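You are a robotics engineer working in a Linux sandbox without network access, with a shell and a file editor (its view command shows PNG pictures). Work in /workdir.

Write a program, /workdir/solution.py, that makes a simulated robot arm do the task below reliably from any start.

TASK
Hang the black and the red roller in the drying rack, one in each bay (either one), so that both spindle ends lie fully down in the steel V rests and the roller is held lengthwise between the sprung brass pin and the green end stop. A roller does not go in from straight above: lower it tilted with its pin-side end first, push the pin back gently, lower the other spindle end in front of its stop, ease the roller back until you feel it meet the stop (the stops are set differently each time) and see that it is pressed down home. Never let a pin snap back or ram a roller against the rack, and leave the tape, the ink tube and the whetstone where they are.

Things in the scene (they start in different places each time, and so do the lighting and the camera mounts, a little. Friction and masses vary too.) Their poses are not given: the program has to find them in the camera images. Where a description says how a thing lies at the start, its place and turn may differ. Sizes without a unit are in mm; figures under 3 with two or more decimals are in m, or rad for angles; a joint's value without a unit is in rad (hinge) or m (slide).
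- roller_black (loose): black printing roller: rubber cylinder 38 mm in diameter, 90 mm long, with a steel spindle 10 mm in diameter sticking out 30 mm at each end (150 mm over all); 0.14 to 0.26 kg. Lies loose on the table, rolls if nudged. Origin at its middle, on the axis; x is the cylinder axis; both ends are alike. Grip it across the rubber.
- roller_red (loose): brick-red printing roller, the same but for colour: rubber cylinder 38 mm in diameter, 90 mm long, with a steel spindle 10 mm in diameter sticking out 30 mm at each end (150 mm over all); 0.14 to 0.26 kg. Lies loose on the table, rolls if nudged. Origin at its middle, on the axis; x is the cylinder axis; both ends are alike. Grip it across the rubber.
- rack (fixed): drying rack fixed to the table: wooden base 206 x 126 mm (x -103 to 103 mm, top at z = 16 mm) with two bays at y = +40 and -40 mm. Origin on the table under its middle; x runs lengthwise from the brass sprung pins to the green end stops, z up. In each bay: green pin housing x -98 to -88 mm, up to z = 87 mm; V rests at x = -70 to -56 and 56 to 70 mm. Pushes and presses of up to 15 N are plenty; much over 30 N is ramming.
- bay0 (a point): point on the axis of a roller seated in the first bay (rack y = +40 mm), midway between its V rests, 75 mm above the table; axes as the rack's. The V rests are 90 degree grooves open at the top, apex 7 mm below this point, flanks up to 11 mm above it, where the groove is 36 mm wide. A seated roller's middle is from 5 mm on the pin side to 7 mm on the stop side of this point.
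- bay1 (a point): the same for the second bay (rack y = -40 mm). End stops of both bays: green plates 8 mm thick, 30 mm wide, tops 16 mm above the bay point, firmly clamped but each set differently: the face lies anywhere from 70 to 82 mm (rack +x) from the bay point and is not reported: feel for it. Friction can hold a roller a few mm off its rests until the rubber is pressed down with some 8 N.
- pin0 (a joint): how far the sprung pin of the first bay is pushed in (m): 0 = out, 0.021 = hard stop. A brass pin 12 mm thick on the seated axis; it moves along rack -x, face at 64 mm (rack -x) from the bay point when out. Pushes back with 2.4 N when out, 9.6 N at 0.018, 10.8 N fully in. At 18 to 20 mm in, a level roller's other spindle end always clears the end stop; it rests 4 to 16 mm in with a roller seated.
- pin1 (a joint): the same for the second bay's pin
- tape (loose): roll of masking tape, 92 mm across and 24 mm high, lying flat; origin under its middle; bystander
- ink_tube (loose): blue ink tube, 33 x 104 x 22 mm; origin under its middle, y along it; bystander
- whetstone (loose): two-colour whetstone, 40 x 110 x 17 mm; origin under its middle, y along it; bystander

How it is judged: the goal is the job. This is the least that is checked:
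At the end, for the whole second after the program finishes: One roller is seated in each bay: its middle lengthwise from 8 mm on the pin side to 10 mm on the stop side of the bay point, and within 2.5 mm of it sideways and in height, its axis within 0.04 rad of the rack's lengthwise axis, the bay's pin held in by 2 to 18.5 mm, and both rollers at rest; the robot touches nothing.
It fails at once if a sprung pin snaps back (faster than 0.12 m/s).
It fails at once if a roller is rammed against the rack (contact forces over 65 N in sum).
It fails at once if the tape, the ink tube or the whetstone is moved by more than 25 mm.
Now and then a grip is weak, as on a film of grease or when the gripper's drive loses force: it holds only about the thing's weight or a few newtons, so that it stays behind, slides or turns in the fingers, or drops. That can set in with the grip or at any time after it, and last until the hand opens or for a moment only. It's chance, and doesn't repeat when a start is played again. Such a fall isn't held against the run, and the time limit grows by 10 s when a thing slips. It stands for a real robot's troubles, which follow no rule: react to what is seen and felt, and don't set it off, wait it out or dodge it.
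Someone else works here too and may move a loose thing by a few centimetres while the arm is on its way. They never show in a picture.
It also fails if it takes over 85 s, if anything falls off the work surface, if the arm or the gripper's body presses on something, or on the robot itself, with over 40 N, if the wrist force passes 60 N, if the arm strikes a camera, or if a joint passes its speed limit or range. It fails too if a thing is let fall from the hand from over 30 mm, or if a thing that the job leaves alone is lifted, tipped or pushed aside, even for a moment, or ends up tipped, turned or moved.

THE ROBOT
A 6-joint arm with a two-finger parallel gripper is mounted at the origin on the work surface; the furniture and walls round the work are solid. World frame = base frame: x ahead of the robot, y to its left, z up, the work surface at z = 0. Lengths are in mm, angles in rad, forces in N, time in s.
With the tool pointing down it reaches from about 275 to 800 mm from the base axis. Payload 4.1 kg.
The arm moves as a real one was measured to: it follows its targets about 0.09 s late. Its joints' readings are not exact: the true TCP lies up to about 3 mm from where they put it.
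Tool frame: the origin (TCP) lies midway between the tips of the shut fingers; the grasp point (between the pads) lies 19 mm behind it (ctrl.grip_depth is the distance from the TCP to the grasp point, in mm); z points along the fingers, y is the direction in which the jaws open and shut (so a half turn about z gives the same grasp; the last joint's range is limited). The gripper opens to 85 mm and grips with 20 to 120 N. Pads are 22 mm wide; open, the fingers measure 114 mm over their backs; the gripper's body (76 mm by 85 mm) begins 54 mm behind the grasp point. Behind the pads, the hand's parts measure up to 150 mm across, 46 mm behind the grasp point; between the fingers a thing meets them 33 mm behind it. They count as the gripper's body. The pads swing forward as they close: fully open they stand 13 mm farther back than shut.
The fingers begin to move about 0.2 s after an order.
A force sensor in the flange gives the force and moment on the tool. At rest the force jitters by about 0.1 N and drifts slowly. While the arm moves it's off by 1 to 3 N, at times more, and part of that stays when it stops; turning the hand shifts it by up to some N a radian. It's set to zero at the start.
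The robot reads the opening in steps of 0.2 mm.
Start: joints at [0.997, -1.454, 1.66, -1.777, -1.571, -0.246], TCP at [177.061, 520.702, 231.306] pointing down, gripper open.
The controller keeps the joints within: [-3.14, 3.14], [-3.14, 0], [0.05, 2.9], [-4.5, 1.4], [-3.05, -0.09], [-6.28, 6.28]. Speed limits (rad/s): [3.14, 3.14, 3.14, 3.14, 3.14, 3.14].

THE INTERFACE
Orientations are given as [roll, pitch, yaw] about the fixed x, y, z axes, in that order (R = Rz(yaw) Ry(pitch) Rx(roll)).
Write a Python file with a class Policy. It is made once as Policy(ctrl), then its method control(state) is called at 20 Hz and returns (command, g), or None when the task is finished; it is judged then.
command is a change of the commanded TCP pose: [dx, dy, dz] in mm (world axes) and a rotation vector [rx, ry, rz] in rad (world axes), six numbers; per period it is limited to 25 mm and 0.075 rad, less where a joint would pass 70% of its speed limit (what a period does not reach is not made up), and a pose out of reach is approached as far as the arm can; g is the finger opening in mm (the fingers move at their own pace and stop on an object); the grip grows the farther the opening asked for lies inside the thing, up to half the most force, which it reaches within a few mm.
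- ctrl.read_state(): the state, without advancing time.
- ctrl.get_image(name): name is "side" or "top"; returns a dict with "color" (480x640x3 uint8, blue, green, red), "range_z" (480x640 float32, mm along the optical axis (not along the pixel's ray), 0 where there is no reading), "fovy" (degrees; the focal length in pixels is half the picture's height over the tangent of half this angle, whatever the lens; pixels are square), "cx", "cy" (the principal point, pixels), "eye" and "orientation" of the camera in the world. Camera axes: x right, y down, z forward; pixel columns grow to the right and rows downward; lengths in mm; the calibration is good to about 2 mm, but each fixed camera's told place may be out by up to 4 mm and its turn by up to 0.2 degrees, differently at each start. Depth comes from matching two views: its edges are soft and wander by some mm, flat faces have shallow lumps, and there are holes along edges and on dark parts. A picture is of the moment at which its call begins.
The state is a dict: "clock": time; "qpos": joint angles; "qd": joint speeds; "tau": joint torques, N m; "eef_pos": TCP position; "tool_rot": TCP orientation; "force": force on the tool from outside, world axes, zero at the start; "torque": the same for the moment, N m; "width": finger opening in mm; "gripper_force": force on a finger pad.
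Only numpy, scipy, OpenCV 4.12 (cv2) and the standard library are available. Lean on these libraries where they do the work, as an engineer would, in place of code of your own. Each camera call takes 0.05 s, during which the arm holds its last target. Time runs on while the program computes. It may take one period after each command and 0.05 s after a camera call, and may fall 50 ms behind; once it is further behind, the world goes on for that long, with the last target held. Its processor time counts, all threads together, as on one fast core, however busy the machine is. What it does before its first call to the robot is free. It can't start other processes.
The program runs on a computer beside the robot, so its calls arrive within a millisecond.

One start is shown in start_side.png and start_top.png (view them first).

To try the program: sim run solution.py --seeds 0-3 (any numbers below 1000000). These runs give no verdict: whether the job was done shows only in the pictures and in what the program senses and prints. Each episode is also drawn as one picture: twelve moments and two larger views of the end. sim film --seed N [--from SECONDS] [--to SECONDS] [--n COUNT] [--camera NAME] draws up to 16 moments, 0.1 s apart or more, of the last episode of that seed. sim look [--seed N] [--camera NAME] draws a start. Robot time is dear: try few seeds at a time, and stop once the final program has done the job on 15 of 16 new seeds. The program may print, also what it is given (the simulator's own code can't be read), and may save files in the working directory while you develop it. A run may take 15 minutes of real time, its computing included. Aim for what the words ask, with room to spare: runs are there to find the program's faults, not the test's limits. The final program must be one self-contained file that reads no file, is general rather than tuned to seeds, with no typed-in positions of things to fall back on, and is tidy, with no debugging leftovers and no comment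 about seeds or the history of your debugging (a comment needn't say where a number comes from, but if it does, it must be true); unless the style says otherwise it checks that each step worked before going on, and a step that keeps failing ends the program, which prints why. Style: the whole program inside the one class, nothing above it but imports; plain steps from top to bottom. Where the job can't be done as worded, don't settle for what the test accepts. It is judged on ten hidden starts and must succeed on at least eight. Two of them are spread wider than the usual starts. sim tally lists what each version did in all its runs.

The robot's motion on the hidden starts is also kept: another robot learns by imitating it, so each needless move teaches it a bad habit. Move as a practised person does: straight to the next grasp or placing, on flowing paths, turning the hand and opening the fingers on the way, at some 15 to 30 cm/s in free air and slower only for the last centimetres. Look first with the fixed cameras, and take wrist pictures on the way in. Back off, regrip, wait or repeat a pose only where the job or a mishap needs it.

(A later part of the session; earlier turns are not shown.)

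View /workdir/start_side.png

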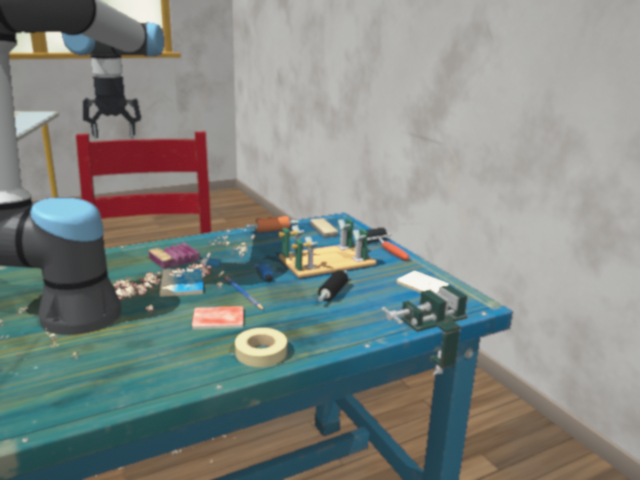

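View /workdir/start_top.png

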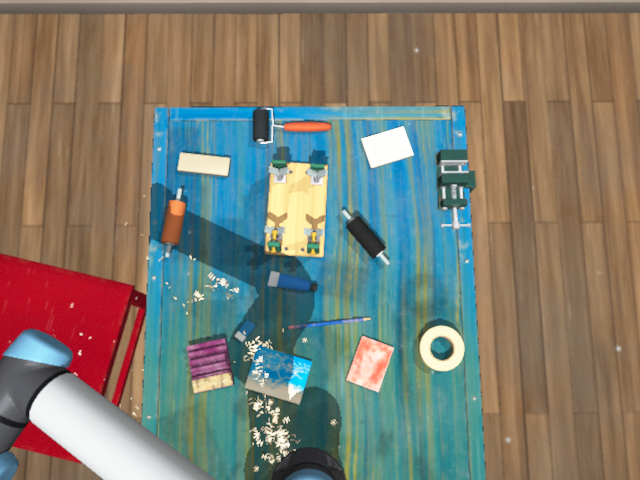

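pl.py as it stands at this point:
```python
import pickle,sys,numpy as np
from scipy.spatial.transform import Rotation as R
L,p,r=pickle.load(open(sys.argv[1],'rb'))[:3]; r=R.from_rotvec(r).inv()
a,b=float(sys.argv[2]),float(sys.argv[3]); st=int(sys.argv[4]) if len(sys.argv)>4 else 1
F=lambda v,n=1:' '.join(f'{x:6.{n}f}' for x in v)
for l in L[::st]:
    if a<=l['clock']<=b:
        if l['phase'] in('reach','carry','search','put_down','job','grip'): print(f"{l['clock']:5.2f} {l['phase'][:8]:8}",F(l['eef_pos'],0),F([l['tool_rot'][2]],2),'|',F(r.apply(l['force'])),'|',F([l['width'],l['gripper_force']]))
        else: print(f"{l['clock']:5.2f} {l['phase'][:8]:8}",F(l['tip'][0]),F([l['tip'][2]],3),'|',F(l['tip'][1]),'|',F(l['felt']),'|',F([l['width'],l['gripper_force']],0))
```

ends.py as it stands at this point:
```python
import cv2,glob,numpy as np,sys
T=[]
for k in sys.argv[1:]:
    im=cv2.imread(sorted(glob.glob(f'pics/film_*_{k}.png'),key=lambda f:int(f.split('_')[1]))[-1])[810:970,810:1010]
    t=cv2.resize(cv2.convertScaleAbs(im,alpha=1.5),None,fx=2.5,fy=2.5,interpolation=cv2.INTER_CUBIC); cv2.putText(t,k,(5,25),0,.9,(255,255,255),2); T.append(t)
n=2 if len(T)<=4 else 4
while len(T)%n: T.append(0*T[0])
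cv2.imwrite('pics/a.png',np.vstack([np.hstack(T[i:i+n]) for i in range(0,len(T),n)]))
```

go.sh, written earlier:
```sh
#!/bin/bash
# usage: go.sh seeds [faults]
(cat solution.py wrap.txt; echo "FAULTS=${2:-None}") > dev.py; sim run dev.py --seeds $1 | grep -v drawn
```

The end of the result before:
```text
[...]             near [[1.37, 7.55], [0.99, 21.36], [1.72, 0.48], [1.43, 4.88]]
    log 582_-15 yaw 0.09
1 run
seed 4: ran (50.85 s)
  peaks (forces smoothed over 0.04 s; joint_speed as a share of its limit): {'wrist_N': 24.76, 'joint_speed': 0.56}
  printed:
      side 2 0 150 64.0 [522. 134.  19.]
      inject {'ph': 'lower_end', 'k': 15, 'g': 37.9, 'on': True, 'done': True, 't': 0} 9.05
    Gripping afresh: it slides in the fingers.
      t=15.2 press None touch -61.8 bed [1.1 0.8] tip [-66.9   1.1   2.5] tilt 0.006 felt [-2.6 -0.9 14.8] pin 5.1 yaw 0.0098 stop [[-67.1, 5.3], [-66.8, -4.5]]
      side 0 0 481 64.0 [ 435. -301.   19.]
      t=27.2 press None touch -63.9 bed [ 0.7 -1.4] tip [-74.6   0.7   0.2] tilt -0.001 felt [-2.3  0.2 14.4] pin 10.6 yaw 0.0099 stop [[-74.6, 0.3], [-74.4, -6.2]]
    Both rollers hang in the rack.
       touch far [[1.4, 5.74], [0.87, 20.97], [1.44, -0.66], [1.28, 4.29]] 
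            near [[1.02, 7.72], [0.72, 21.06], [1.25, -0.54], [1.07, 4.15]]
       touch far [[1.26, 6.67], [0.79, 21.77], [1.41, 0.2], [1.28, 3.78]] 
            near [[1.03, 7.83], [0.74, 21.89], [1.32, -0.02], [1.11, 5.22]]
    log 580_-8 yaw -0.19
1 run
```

```bash
cd /workdir && python3 pl.py logs/L582_-15.pkl 8.6 12.2 | cut -c1-125
```

```text
 8.60 tare      -67.8   -0.0    1.0  0.040 |  -67.5   -0.0    0.9 |    1.0   -0.7    1.1    2.2    0.0 |     54      0
 8.65 tare      -67.8   -0.0    1.0  0.040 |  -67.6   -0.0    1.0 |    0.6   -0.8    0.9    2.1   -0.0 |     54      0
 8.70 tare      -67.8   -0.0    1.0  0.040 |  -67.7   -0.0    1.0 |    0.5   -0.6    1.1    2.1    0.1 |     54      0
 8.75 grip        587     25     66   0.09 |   -1.4   -1.3   -0.2 |   54.1    0.0
 8.80 grip        586     25     66   0.09 |   -1.6   -1.3   -0.4 |   54.1    0.0
 8.85 grip        586     25     66   0.09 |   -1.7   -1.4   -0.4 |   54.1    0.0
 8.90 grip        586     25     66   0.09 |   -1.4   -1.4   -0.4 |   54.1    0.0
 8.95 grip        586     25     66   0.09 |   -1.6   -1.5   -0.3 |   54.1    0.0
 9.00 grip        586     25     66   0.09 |   -1.4   -1.3   -0.8 |   48.1    0.0
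 9.05 grip        586     25     66   0.09 |   -2.1    4.4    2.6 |   40.8    4.7
 9.10 push_pin  -69.3    0.4    2.2  0.050 |  -67.7    1.1    1.2 |   -2.7   12.0    9.0   -3.1   11.7 |     37     59
 9.15 push_pin  -70.8    0.8    3.2  0.050 |  -67.7    1.1    1.3 |    3.0   11.2    1.3    2.5   10.4 |     37     60
 9.20 push_pin  -72.3    0.8    3.2  0.050 |  -68.5    0.8    1.8 |    1.5    1.2   -1.5    1.5    1.0 |     37     60
 9.25 push_pin  -73.8    0.8    3.2  0.050 |  -69.8    0.8    2.6 |    3.4    1.4   -3.0    3.7    0.8 |     37     60
 9.30 push_pin  -75.3    0.8    3.2  0.050 |  -71.2    0.8    3.1 |    3.8    1.6   -0.8    3.7    0.4 |     37     60
 9.35 push_pin  -76.8    0.8    3.2  0.050 |  -72.6    0.8    3.3 |    4.7    1.2   -0.3    3.1   -0.1 |     37     43
 9.40 push_pin  -78.3    0.8    3.2  0.050 |  -74.2    0.8    3.3 |    2.9    0.7   -1.4    1.6    0.1 |     37     31
 9.45 meet_sto  -77.7    0.8    3.2  0.050 |  -75.8    0.9    3.2 |    2.4    2.1    0.3    1.9    1.6 |     37     29
 9.50 meet_sto  -77.1    0.8    3.2  0.050 |  -77.1    0.9    3.3 |    1.5    1.8   -0.1    1.6    1.4 |     37     29
 9.55 meet_sto  -76.5    0.8    3.2  0.050 |  -77.5    0.9    3.3 |    1.6    1.9   -0.8    1.6    1.1 |     37     29
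 9.60 regrip    -77.6    0.8    3.2  0.050 |  -77.3    1.0    3.3 |   -1.7    1.9    0.7   -1.8    1.4 |     37     29
 9.65 regrip    -77.6    0.8    3.2  0.050 |  -76.9    0.9    3.2 |   -1.6    1.8    0.4   -1.9    1.5 |     37     29
 9.70 regrip    -77.6    0.8    3.2  0.050 |  -76.7    1.0    3.2 |   -1.8    2.1    0.6   -1.9    1.5 |     37     29
 9.75 regrip    -77.6    0.8    3.2  0.050 |  -76.7    1.0    3.2 |   -1.8    2.1    0.4   -1.9    1.5 |     37     29
 9.80 release   -77.6    0.8    3.2  0.050 |  -76.7    0.9    3.2 |   -0.3    2.2   -0.1   -0.7    1.5 |     37     29
 9.85 release   -77.6    0.8    3.2  0.050 |  -77.0    0.9    3.2 |    2.6    1.6   -1.2    2.2    0.9 |     37     29
 9.90 release   -77.6    0.8    3.2  0.050 |  -77.3    0.9    3.2 |    2.4    1.6   -0.5    1.8    0.9 |     37     29
 9.95 release   -77.6    0.8    3.2  0.050 |  -77.4    0.9    3.3 |    2.2    1.3   -0.5    1.8    0.9 |     37     29
10.00 release   -77.6    0.8    3.2  0.050 |  -77.4    0.9    3.3 |    2.3    1.6   -0.6    1.9    0.9 |     37     29
10.05 release   -77.6    0.8    3.2  0.050 |  -77.5    0.8    3.2 |    0.4    0.7   -0.3   -0.2   -0.1 |     43      0
10.10 regrip    -76.6    0.7    3.0  0.049 |  -77.6    0.8    3.2 |    0.2    0.7    0.1   -0.1   -0.1 |     50      0
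10.15 regrip    -75.6    0.6    2.8  0.048 |  -77.5    0.8    3.2 |   -0.0    0.6   -0.3   -0.3   -0.1 |     54      0
10.20 regrip    -74.6    0.6    2.5  0.047 |  -77.0    0.8    3.1 |    0.1    0.4    0.0   -0.3    0.0 |     54      0
10.25 regrip    -73.7    0.5    2.3  0.046 |  -76.1    0.7    2.9 |    0.1    0.4   -0.7   -0.1   -0.0 |     54      0
10.30 regrip    -72.7    0.4    2.1  0.045 |  -75.2    0.6    2.7 |    0.4    0.3   -0.5   -0.1   -0.1 |     54      0
10.35 regrip    -71.7    0.3    1.9  0.044 |  -74.2    0.5    2.5 |   -0.4    0.4   -1.0   -0.0    0.0 |     54      0
10.40 regrip    -70.7    0.2    1.7  0.043 |  -73.2    0.4    2.2 |   -0.8    0.2   -1.1    0.0   -0.0 |     54      0
10.45 regrip    -69.7    0.2    1.4  0.042 |  -72.3    0.3    2.0 |   -0.6   -0.3   -0.8    0.1    0.0 |     54      0
10.50 regrip    -68.8    0.1    1.2  0.041 |  -71.3    0.3    1.8 |   -1.1   -0.2   -0.2    0.0    0.0 |     54      0
10.55 regrip    -67.8    0.0    1.0  0.040 |  -70.3    0.2    1.6 |   -1.3   -0.1   -0.3    0.0   -0.0 |     54      0
10.60 settle    -67.8    0.0    1.0  0.040 |  -69.3    0.1    1.3 |   -1.3   -0.2   -0.3    0.1    0.0 |     54      0
10.65 tare      -67.8    0.0    1.0  0.040 |  -68.4    0.0    1.1 |   -1.4   -0.3   -0.5    0.3    0.0 |     54      0
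10.70 tare      -67.8    0.0    1.0  0.040 |  -68.0   -0.0    1.0 |   -1.1   -0.2   -0.1    0.2    0.0 |     54      0
10.75 tare      -67.8    0.0    1.0  0.040 |  -67.8   -0.0    1.0 |   -1.4   -0.2   -0.1    0.2    0.0 |     54      0
10.80 grip        586     26     66   0.09 |   -2.9   -1.8   -0.4 |   54.1    0.0
10.85 grip        586     26     66   0.09 |   -2.9   -1.5   -0.5 |   54.1    0.0
10.90 grip        586     26     66   0.09 |   -2.7   -1.7   -0.4 |   54.1    0.0
10.95 grip        586     26     66   0.09 |   -2.7   -1.6   -0.4 |   54.1    0.0
11.00 grip        586     26     66   0.09 |   -2.9   -1.5   -0.5 |   54.1    0.0
11.05 grip        586     26     66   0.09 |   -2.6   -1.7   -0.7 |   48.1    0.0
11.10 grip        586     25     66   0.09 |   -3.3    1.4    1.5 |   40.8    3.7
11.15 push_pin  -69.3    0.4    2.2  0.050 |  -67.7    1.0    1.1 |   -1.2   10.9    7.5   -2.5   10.6 |     37     59
11.20 push_pin  -70.8    0.8    3.2  0.050 |  -67.7    1.0    1.2 |    4.6    9.8    0.7    2.6    9.2 |     37     60
11.25 push_pin  -72.3    0.9    3.2  0.050 |  -68.4    0.8    1.7 |    5.7    3.1   -1.2    4.1    2.6 |     37     60
11.30 push_pin  -73.8    0.9    3.2  0.050 |  -69.8    0.8    2.6 |    5.0    2.0   -2.1    3.6    0.5 |     37     60
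11.35 push_pin  -75.3    0.9    3.2  0.050 |  -71.3    0.9    3.0 |    5.6    0.9   -3.3    4.0   -0.1 |     37     60
11.40 push_pin  -76.8    0.9    3.2  0.050 |  -72.7    0.9    3.1 |    6.3    0.3   -4.0    4.6   -0.2 |     37     60
11.45 push_pin  -78.3    0.9    3.2  0.050 |  -74.2    0.9    3.1 |    6.9    0.3   -4.1    5.2   -0.1 |     37     60
11.50 push_pin  -79.8    0.9    3.2  0.050 |  -75.6    0.9    3.2 |    7.2   -0.2   -4.2    5.8   -0.1 |     37     60
11.55 push_pin  -81.3    0.9    3.2  0.050 |  -77.1    0.9    3.2 |    7.8    0.1   -4.3    6.3   -0.1 |     37     60
11.60 push_pin  -82.6    0.9    3.2  0.050 |  -78.6    0.9    3.2 |    8.9    0.5   -4.1    6.8   -0.1 |     37     60
11.65 push_pin  -83.8    0.9    3.2  0.050 |  -80.0    0.9    3.2 |    8.8   -0.1   -4.0    7.4   -0.0 |     37     60
11.70 push_pin  -84.9    0.9    3.2  0.050 |  -81.3    0.9    3.2 |    9.3   -0.4   -3.7    7.9    0.0 |     37     60
11.75 push_pin  -85.9    0.9    3.2  0.050 |  -82.6    0.9    3.2 |    9.5   -0.0   -3.8    8.4    0.1 |     37     60
11.80 push_pin  -86.5    0.9    3.2  0.050 |  -83.7    0.9    3.3 |   10.5   -0.3   -4.0    8.7    0.1 |     37     60
11.85 push_pin  -87.2    0.9    3.2  0.050 |  -84.7    0.9    3.3 |   10.3   -0.5   -3.6    9.2    0.2 |     37     60
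11.90 push_pin  -87.6    0.9    3.2  0.050 |  -85.4    0.9    3.3 |   11.0   -0.3   -3.4    9.5    0.1 |     37     60
11.95 push_pin  -87.9    0.9    3.2  0.050 |  -86.1    0.9    3.3 |   11.3   -0.1   -3.6    9.7    0.1 |     37     60
12.00 push_pin  -88.3    0.9    3.2  0.050 |  -86.6    0.9    3.3 |   11.3   -0.3   -3.8    9.9    0.2 |     37     60
12.05 push_pin  -88.6    0.9    3.2  0.050 |  -87.0    0.9    3.4 |   11.8    0.2   -3.9   10.1    0.1 |     37     60
12.10 push_pin  -89.0    0.9    3.2  0.050 |  -87.3    0.9    3.4 |   12.1    0.1   -3.9   10.3    0.1 |     37     60
12.15 push_pin  -89.3    0.9    3.2  0.050 |  -87.7    0.9    3.3 |   11.9    0.4   -4.0   10.4   -0.0 |     37     60
12.20 push_pin  -89.7    0.9    3.2  0.050 |  -88.0    0.9    3.3 |   12.1    0.5   -4.0   10.5   -0.0 |     37     60
```

```bash
cd /workdir && awk 'length>120' solution.py; sim run solution.py --seeds 116-123 | grep -v drawn; python3 ends.py 116 117 118 119 120 121 122 123
```

View /workdir/pics/a.png

```text
seed 116: ran (26.36 s, 0.06 s of it while the program computed)
  peaks (forces smoothed over 0.04 s; joint_speed as a share of its limit): {'wrist_N': 15.58, 'joint_speed': 0.47}
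  printed:
    Gripping afresh: its end does not settle in the V.
    Both rollers hang in the rack.
seed 117: ran (28.03 s, 0.08 s of it while the program computed)
  peaks (forces smoothed over 0.04 s; joint_speed as a share of its limit): {'wrist_N': 13.68, 'joint_speed': 0.37}; upsets: ['roller_black was moved 29 mm at 4.7 s']
  printed:
    The black roller: it has been moved.
    Both rollers hang in the rack.
seed 118: ran (30.85 s, 0.05 s of it while the program computed)
  peaks (forces smoothed over 0.04 s; joint_speed as a share of its limit): {'wrist_N': 15.27, 'joint_speed': 0.32}; upsets: ['roller_black was moved 15 mm at 7.6 s']
  printed:
    The black roller: it has been moved.
    Gripping afresh: it met no stop.
    Both rollers hang in the rack.
seed 119: ran (29.42 s, 0.07 s of it while the program computed)
  peaks (forces smoothed over 0.04 s; joint_speed as a share of its limit): {'wrist_N': 13.9, 'joint_speed': 0.31}; upsets: ['roller_red was moved 27 mm at 9.7 s']
  printed:
    The red roller: it has been moved.
    Both rollers hang in the rack.
seed 120: ran (25.65 s)
  peaks (forces smoothed over 0.04 s; joint_speed as a share of its limit): {'wrist_N': 13.39, 'joint_speed': 0.53}
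  printed:
    Both rollers hang in the rack.
seed 121: ran (29.15 s)
  peaks (forces smoothed over 0.04 s; joint_speed as a share of its limit): {'wrist_N': 13.76, 'joint_speed': 0.5}; upsets: ['roller_black was moved 15 mm at 13.6 s']
  printed:
    The black roller: it has been moved.
    Both rollers hang in the rack.
seed 122: ran (31.0 s)
  peaks (forces smoothed over 0.04 s; joint_speed as a share of its limit): {'wrist_N': 15.31, 'joint_speed': 0.51}; upsets: ['roller_black was moved 25 mm at 1.3 s']
  printed:
    The black roller: it has been moved.
    Both rollers hang in the rack.
seed 123: ran (27.85 s)
  peaks (forces smoothed over 0.04 s; joint_speed as a share of its limit): {'wrist_N': 13.59, 'joint_speed': 0.33}; upsets: ['roller_black was moved 18 mm at 2.1 s']
  printed:
    The black roller: it has been moved.
    Both rollers hang in the rack.
8 run
```

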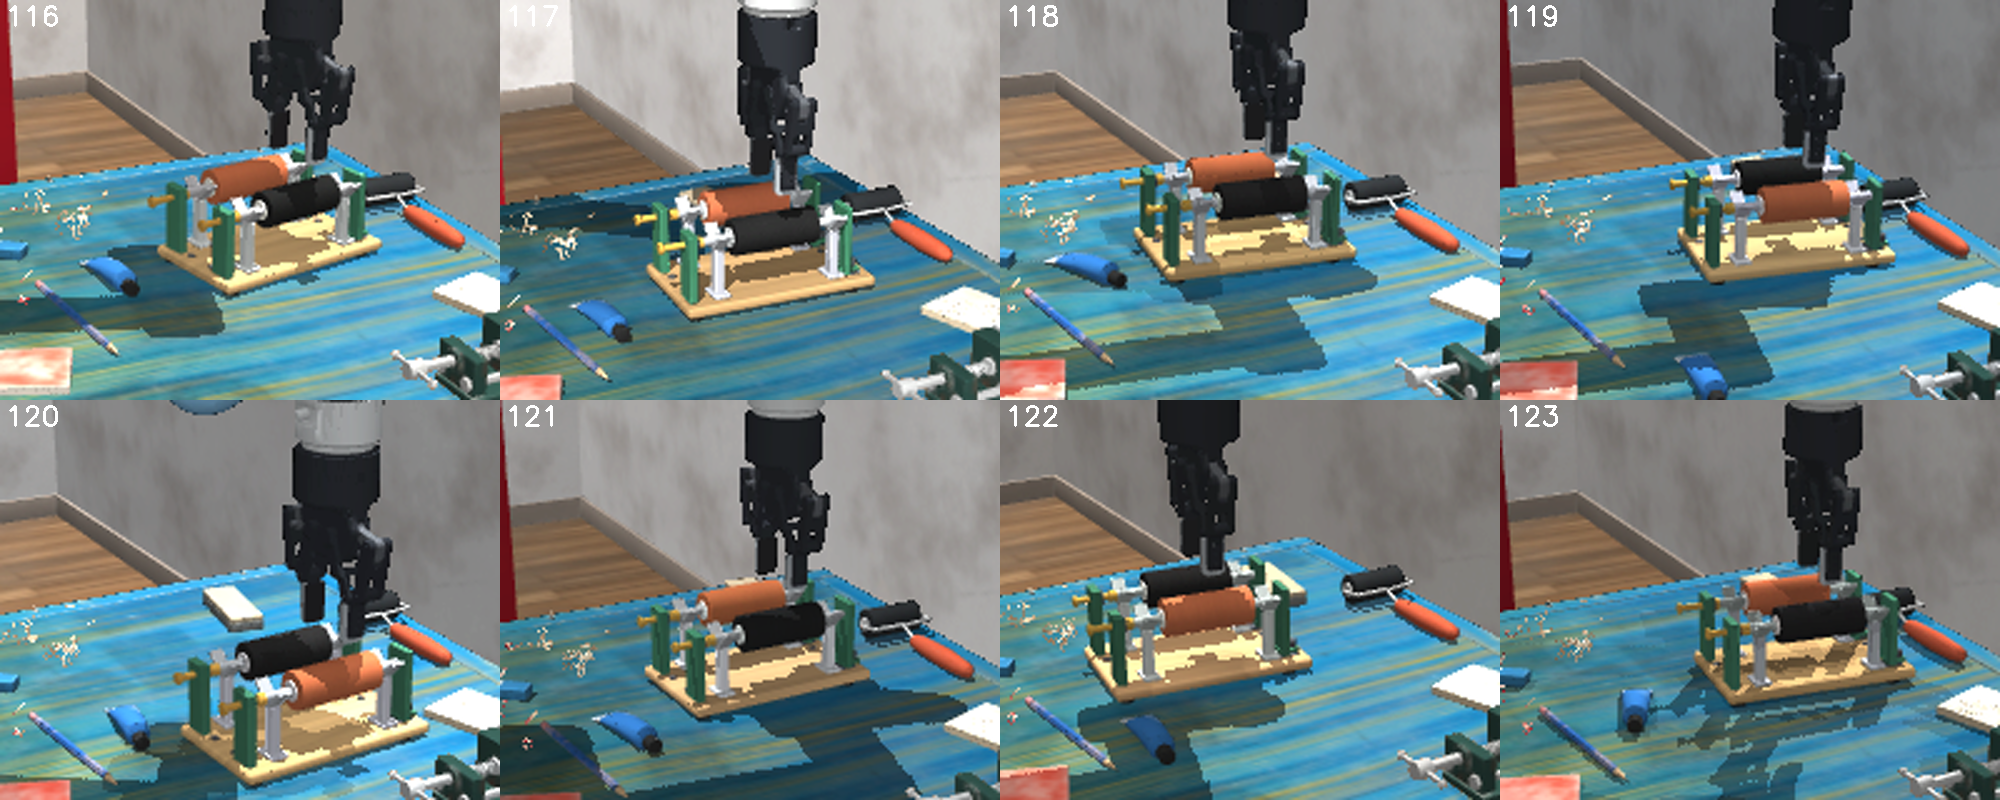

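```bash
cd /workdir && ./go.sh 116 None 2; ./go.sh 118 None 2
```

```text
seed 116: ran (46.35 s)
  peaks (forces smoothed over 0.04 s; joint_speed as a share of its limit): {'wrist_N': 24.79, 'joint_speed': 0.47}
  printed:
      side 2 0 169 64.0 [476. 163.  19.]
      t=11.7 press None touch -65.8 bed [-0.4 -0.9] tip [-82.1  -0.4   0.8] tilt -0.008 felt [-2.2  1.5 14.9] pin 16.3 yaw -0.0047 stop [[-82.4, 6.5], [-82.0, -1.8]]
      side 0 0 225 64.0 [ 490. -198.   19.]
      t=22.8 press None touch -64.8 bed [ 0.1 -0.9] tip [-77.6   0.3   1. ] tilt -0.010 felt [-2.   1.4 14.8] pin 12.9 yaw -0.0168 stop [[-78.1, 4.1], [-77.6, -3.4]]
    Both rollers hang in the rack.
       touch far [[1.23, 6.03], [0.75, 21.31], [1.29, 0.26], [1.17, 4.35]] 
            near [[0.97, 7.56], [0.66, 22.08], [1.3, 0.31], [1.03, 5.19]]
       touch far [[1.37, 5.85], [0.78, 21.44], [1.4, -0.49], [1.2, 4.63]] 
            near [[0.95, 7.48], [0.65, 21.55], [1.19, 0.12], [1.03, 4.27]]
    log 565_17 yaw 0.2
1 run
seed 118: ran (48.8 s)
  peaks (forces smoothed over 0.04 s; joint_speed as a share of its limit): {'wrist_N': 25.98, 'joint_speed': 0.32}; upsets: ['roller_black was moved 15 mm at 7.6 s']
  printed:
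      side 2 0 66 64.0 [518. 227.  19.]
      t=11.5 press None touch -61.0 bed [-1.  -0.2] tip [-74.9  -1.2   1.5] tilt -0.019 felt [-2.4 -0.9 14.4] pin 13.9 yaw 0.0082 stop [[-74.8, -1.4], [-74.7, -7.1]]
      side 138 41 319 64.0 [ 416. -103.   19.]
    The black roller: it has been moved.
      side 8 0 343 64.0 [402. -96.  19.]
      t=25.4 press None touch -64.4 bed [-1.3 -0.9] tip [-74.7  -1.4   0.7] tilt -0.003 felt [-2.4 -0.1 15.2] pin 10.3 yaw 0.0077 stop [[-74.7, 0.0], [-74.6, -7.2]]
    Both rollers hang in the rack.
       touch far [[1.36, 5.65], [0.82, 21.65], [1.4, -0.06], [1.27, 3.96]] 
            near [[0.97, 8.32], [0.69, 21.46], [1.31, 0.1], [1.03, 5.23]]
       touch far [[1.34, 5.73], [0.82, 21.69], [1.5, 0.55], [1.25, 4.48]] 
            near [[1.01, 7.46], [0.67, 22.67], [1.22, -0.36], [1.08, 4.71]]
    log 558_49 yaw -0.13
1 run
```

```bash
cd /workdir && sim run solution.py --seeds 124-131 | grep -v drawn; python3 ends.py 124 125 126 127 128 129 130 131; sim tally | tail -4
```

View /workdir/pics/a.png

```text
seed 124: ran (25.7 s, 0.05 s of it while the program computed)
  peaks (forces smoothed over 0.04 s; joint_speed as a share of its limit): {'wrist_N': 13.57, 'joint_speed': 0.51}
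  printed:
    Both rollers hang in the rack.
seed 125: ran (35.6 s)
  peaks (forces smoothed over 0.04 s; joint_speed as a share of its limit): {'wrist_N': 22.32, 'joint_speed': 0.51}; upsets: ['roller_black was moved 32 mm at 17.3 s']
  printed:
    Gripping afresh: its end does not settle in the V.
    Gripping afresh: it slides in the fingers.
    The black roller: it has been moved.
    Both rollers hang in the rack.
seed 126: ran (29.2 s, 0.05 s of it while the program computed)
  peaks (forces smoothed over 0.04 s; joint_speed as a share of its limit): {'wrist_N': 13.26, 'joint_speed': 0.57}; upsets: ['roller_black was moved 18 mm at 1.4 s']
  printed:
    The black roller: it has been moved.
    Both rollers hang in the rack.
seed 127: ran (26.35 s)
  peaks (forces smoothed over 0.04 s; joint_speed as a share of its limit): {'wrist_N': 14.81, 'joint_speed': 0.31}
  printed:
    Both rollers hang in the rack.
seed 128: ran (27.75 s, 0.05 s of it while the program computed)
  peaks (forces smoothed over 0.04 s; joint_speed as a share of its limit): {'wrist_N': 17.47, 'joint_speed': 0.31}
  printed:
    Gripping afresh: its end does not settle in the V.
    Both rollers hang in the rack.
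seed 129: ran (24.1 s)
  peaks (forces smoothed over 0.04 s; joint_speed as a share of its limit): {'wrist_N': 13.95, 'joint_speed': 0.48}
  printed:
    Both rollers hang in the rack.
seed 130: ran (30.1 s)
  peaks (forces smoothed over 0.04 s; joint_speed as a share of its limit): {'wrist_N': 14.54, 'joint_speed': 0.55}; upsets: ['roller_black was moved 34 mm at 1.2 s']
  printed:
    The black roller: it has been moved.
    Both rollers hang in the rack.
seed 131: ran (34.65 s)
  peaks (forces smoothed over 0.04 s; joint_speed as a share of its limit): {'wrist_N': 15.92, 'joint_speed': 0.53}
  printed:
    Gripping afresh: it met no stop.
    Both rollers hang in the rack.
8 run
version 28, dev.py: 1 runs, on seeds 114; peak wrist force 25 N, highest fall 0 mm, largest shift of a thing to be left alone 0 mm
version 29, dev.py: 1 runs, on seeds 4; peak wrist force 25 N, highest fall 0 mm, largest shift of a thing to be left alone 0 mm
version 30, solution.py as it stands: 16 runs, on seeds 116-131; peak wrist force 22 N, highest fall 0 mm, largest shift of a thing to be left alone 0 mm
version 31, dev.py: 2 runs, on seeds 116,118; peak wrist force 26 N, highest fall 0 mm, largest shift of a thing to be left alone 0 mm
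```

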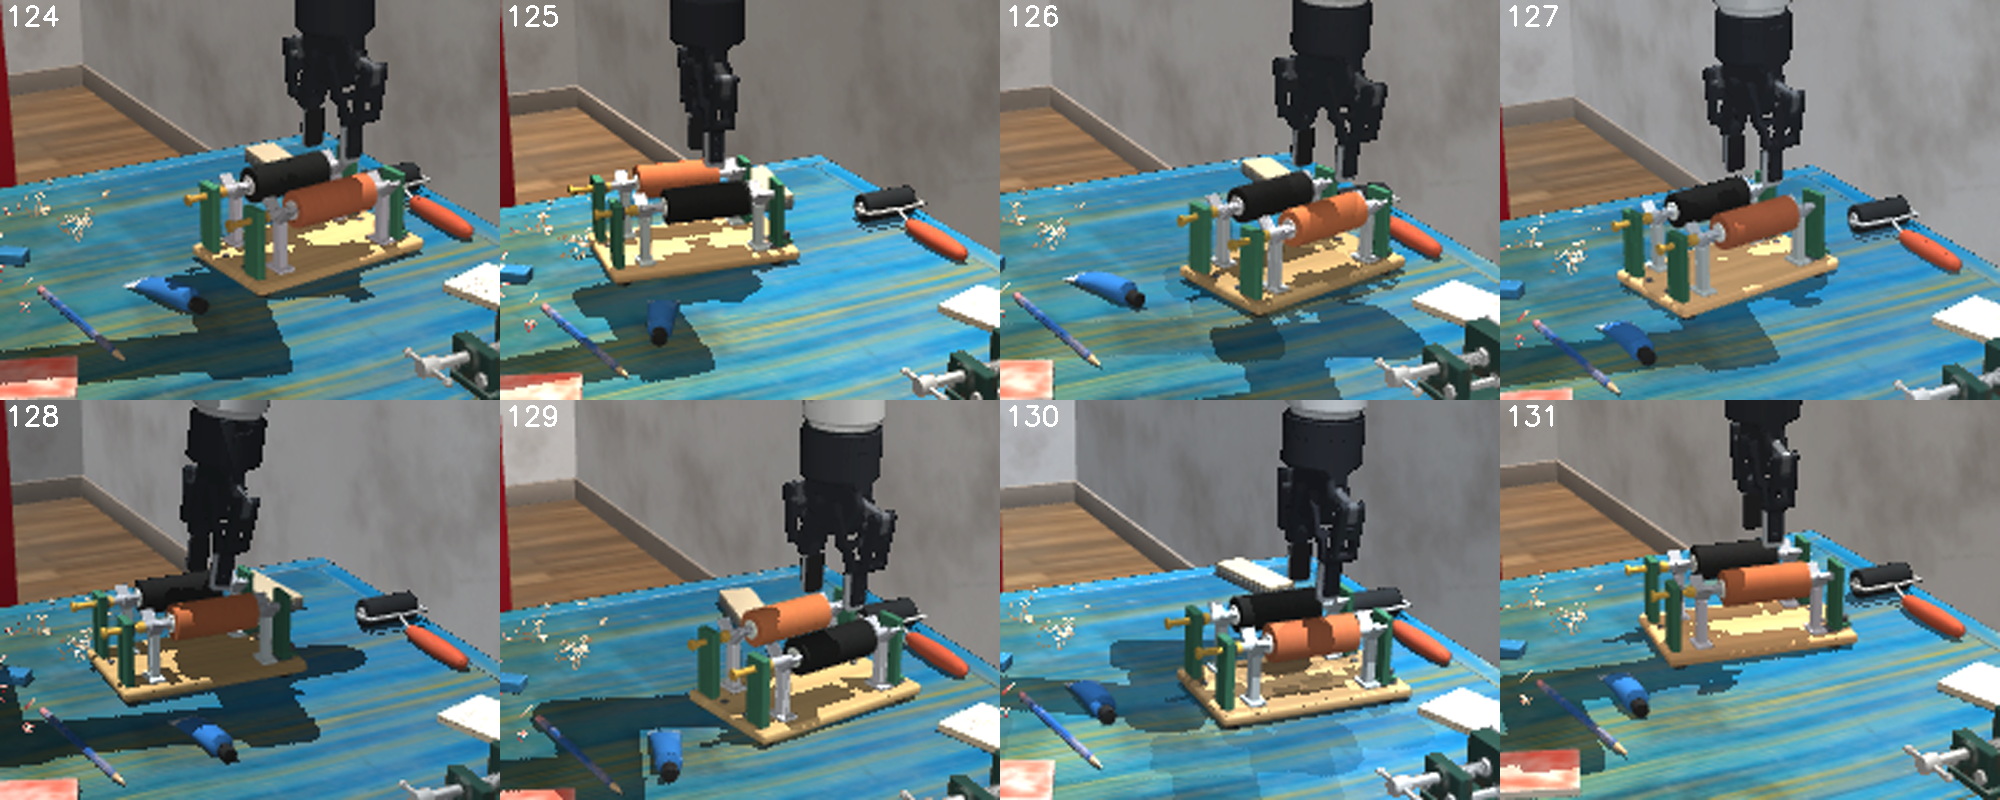

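```bash
cd /workdir && python3 -m py_compile solution.py && grep -n -i -E "seed|debug|todo|pickle|open\(" solution.py; grep -n -E "^[^ ]" solution.py; grep -n "print(" solution.py; wc -l solution.py
```

```text
1:import cv2
2:import numpy as np
3:from scipy.interpolate import BSpline
4:from scipy.ndimage import map_coordinates
5:from scipy.optimize import least_squares
6:from scipy.spatial.transform import Rotation
9:class Policy:
73:            print("Stopped: the rack is not to be seen.")
79:                print(f"Stopped: the {colour} roller is not to be seen.")
89:                print(f"Stopped at the {colour} roller: {trouble}.")
94:        print("Both rollers hang in the rack.")
107:            print(f"The {colour} roller: {trouble}.")
170:                print(f"Gripping afresh: {trouble}.")
731 solution.py
```

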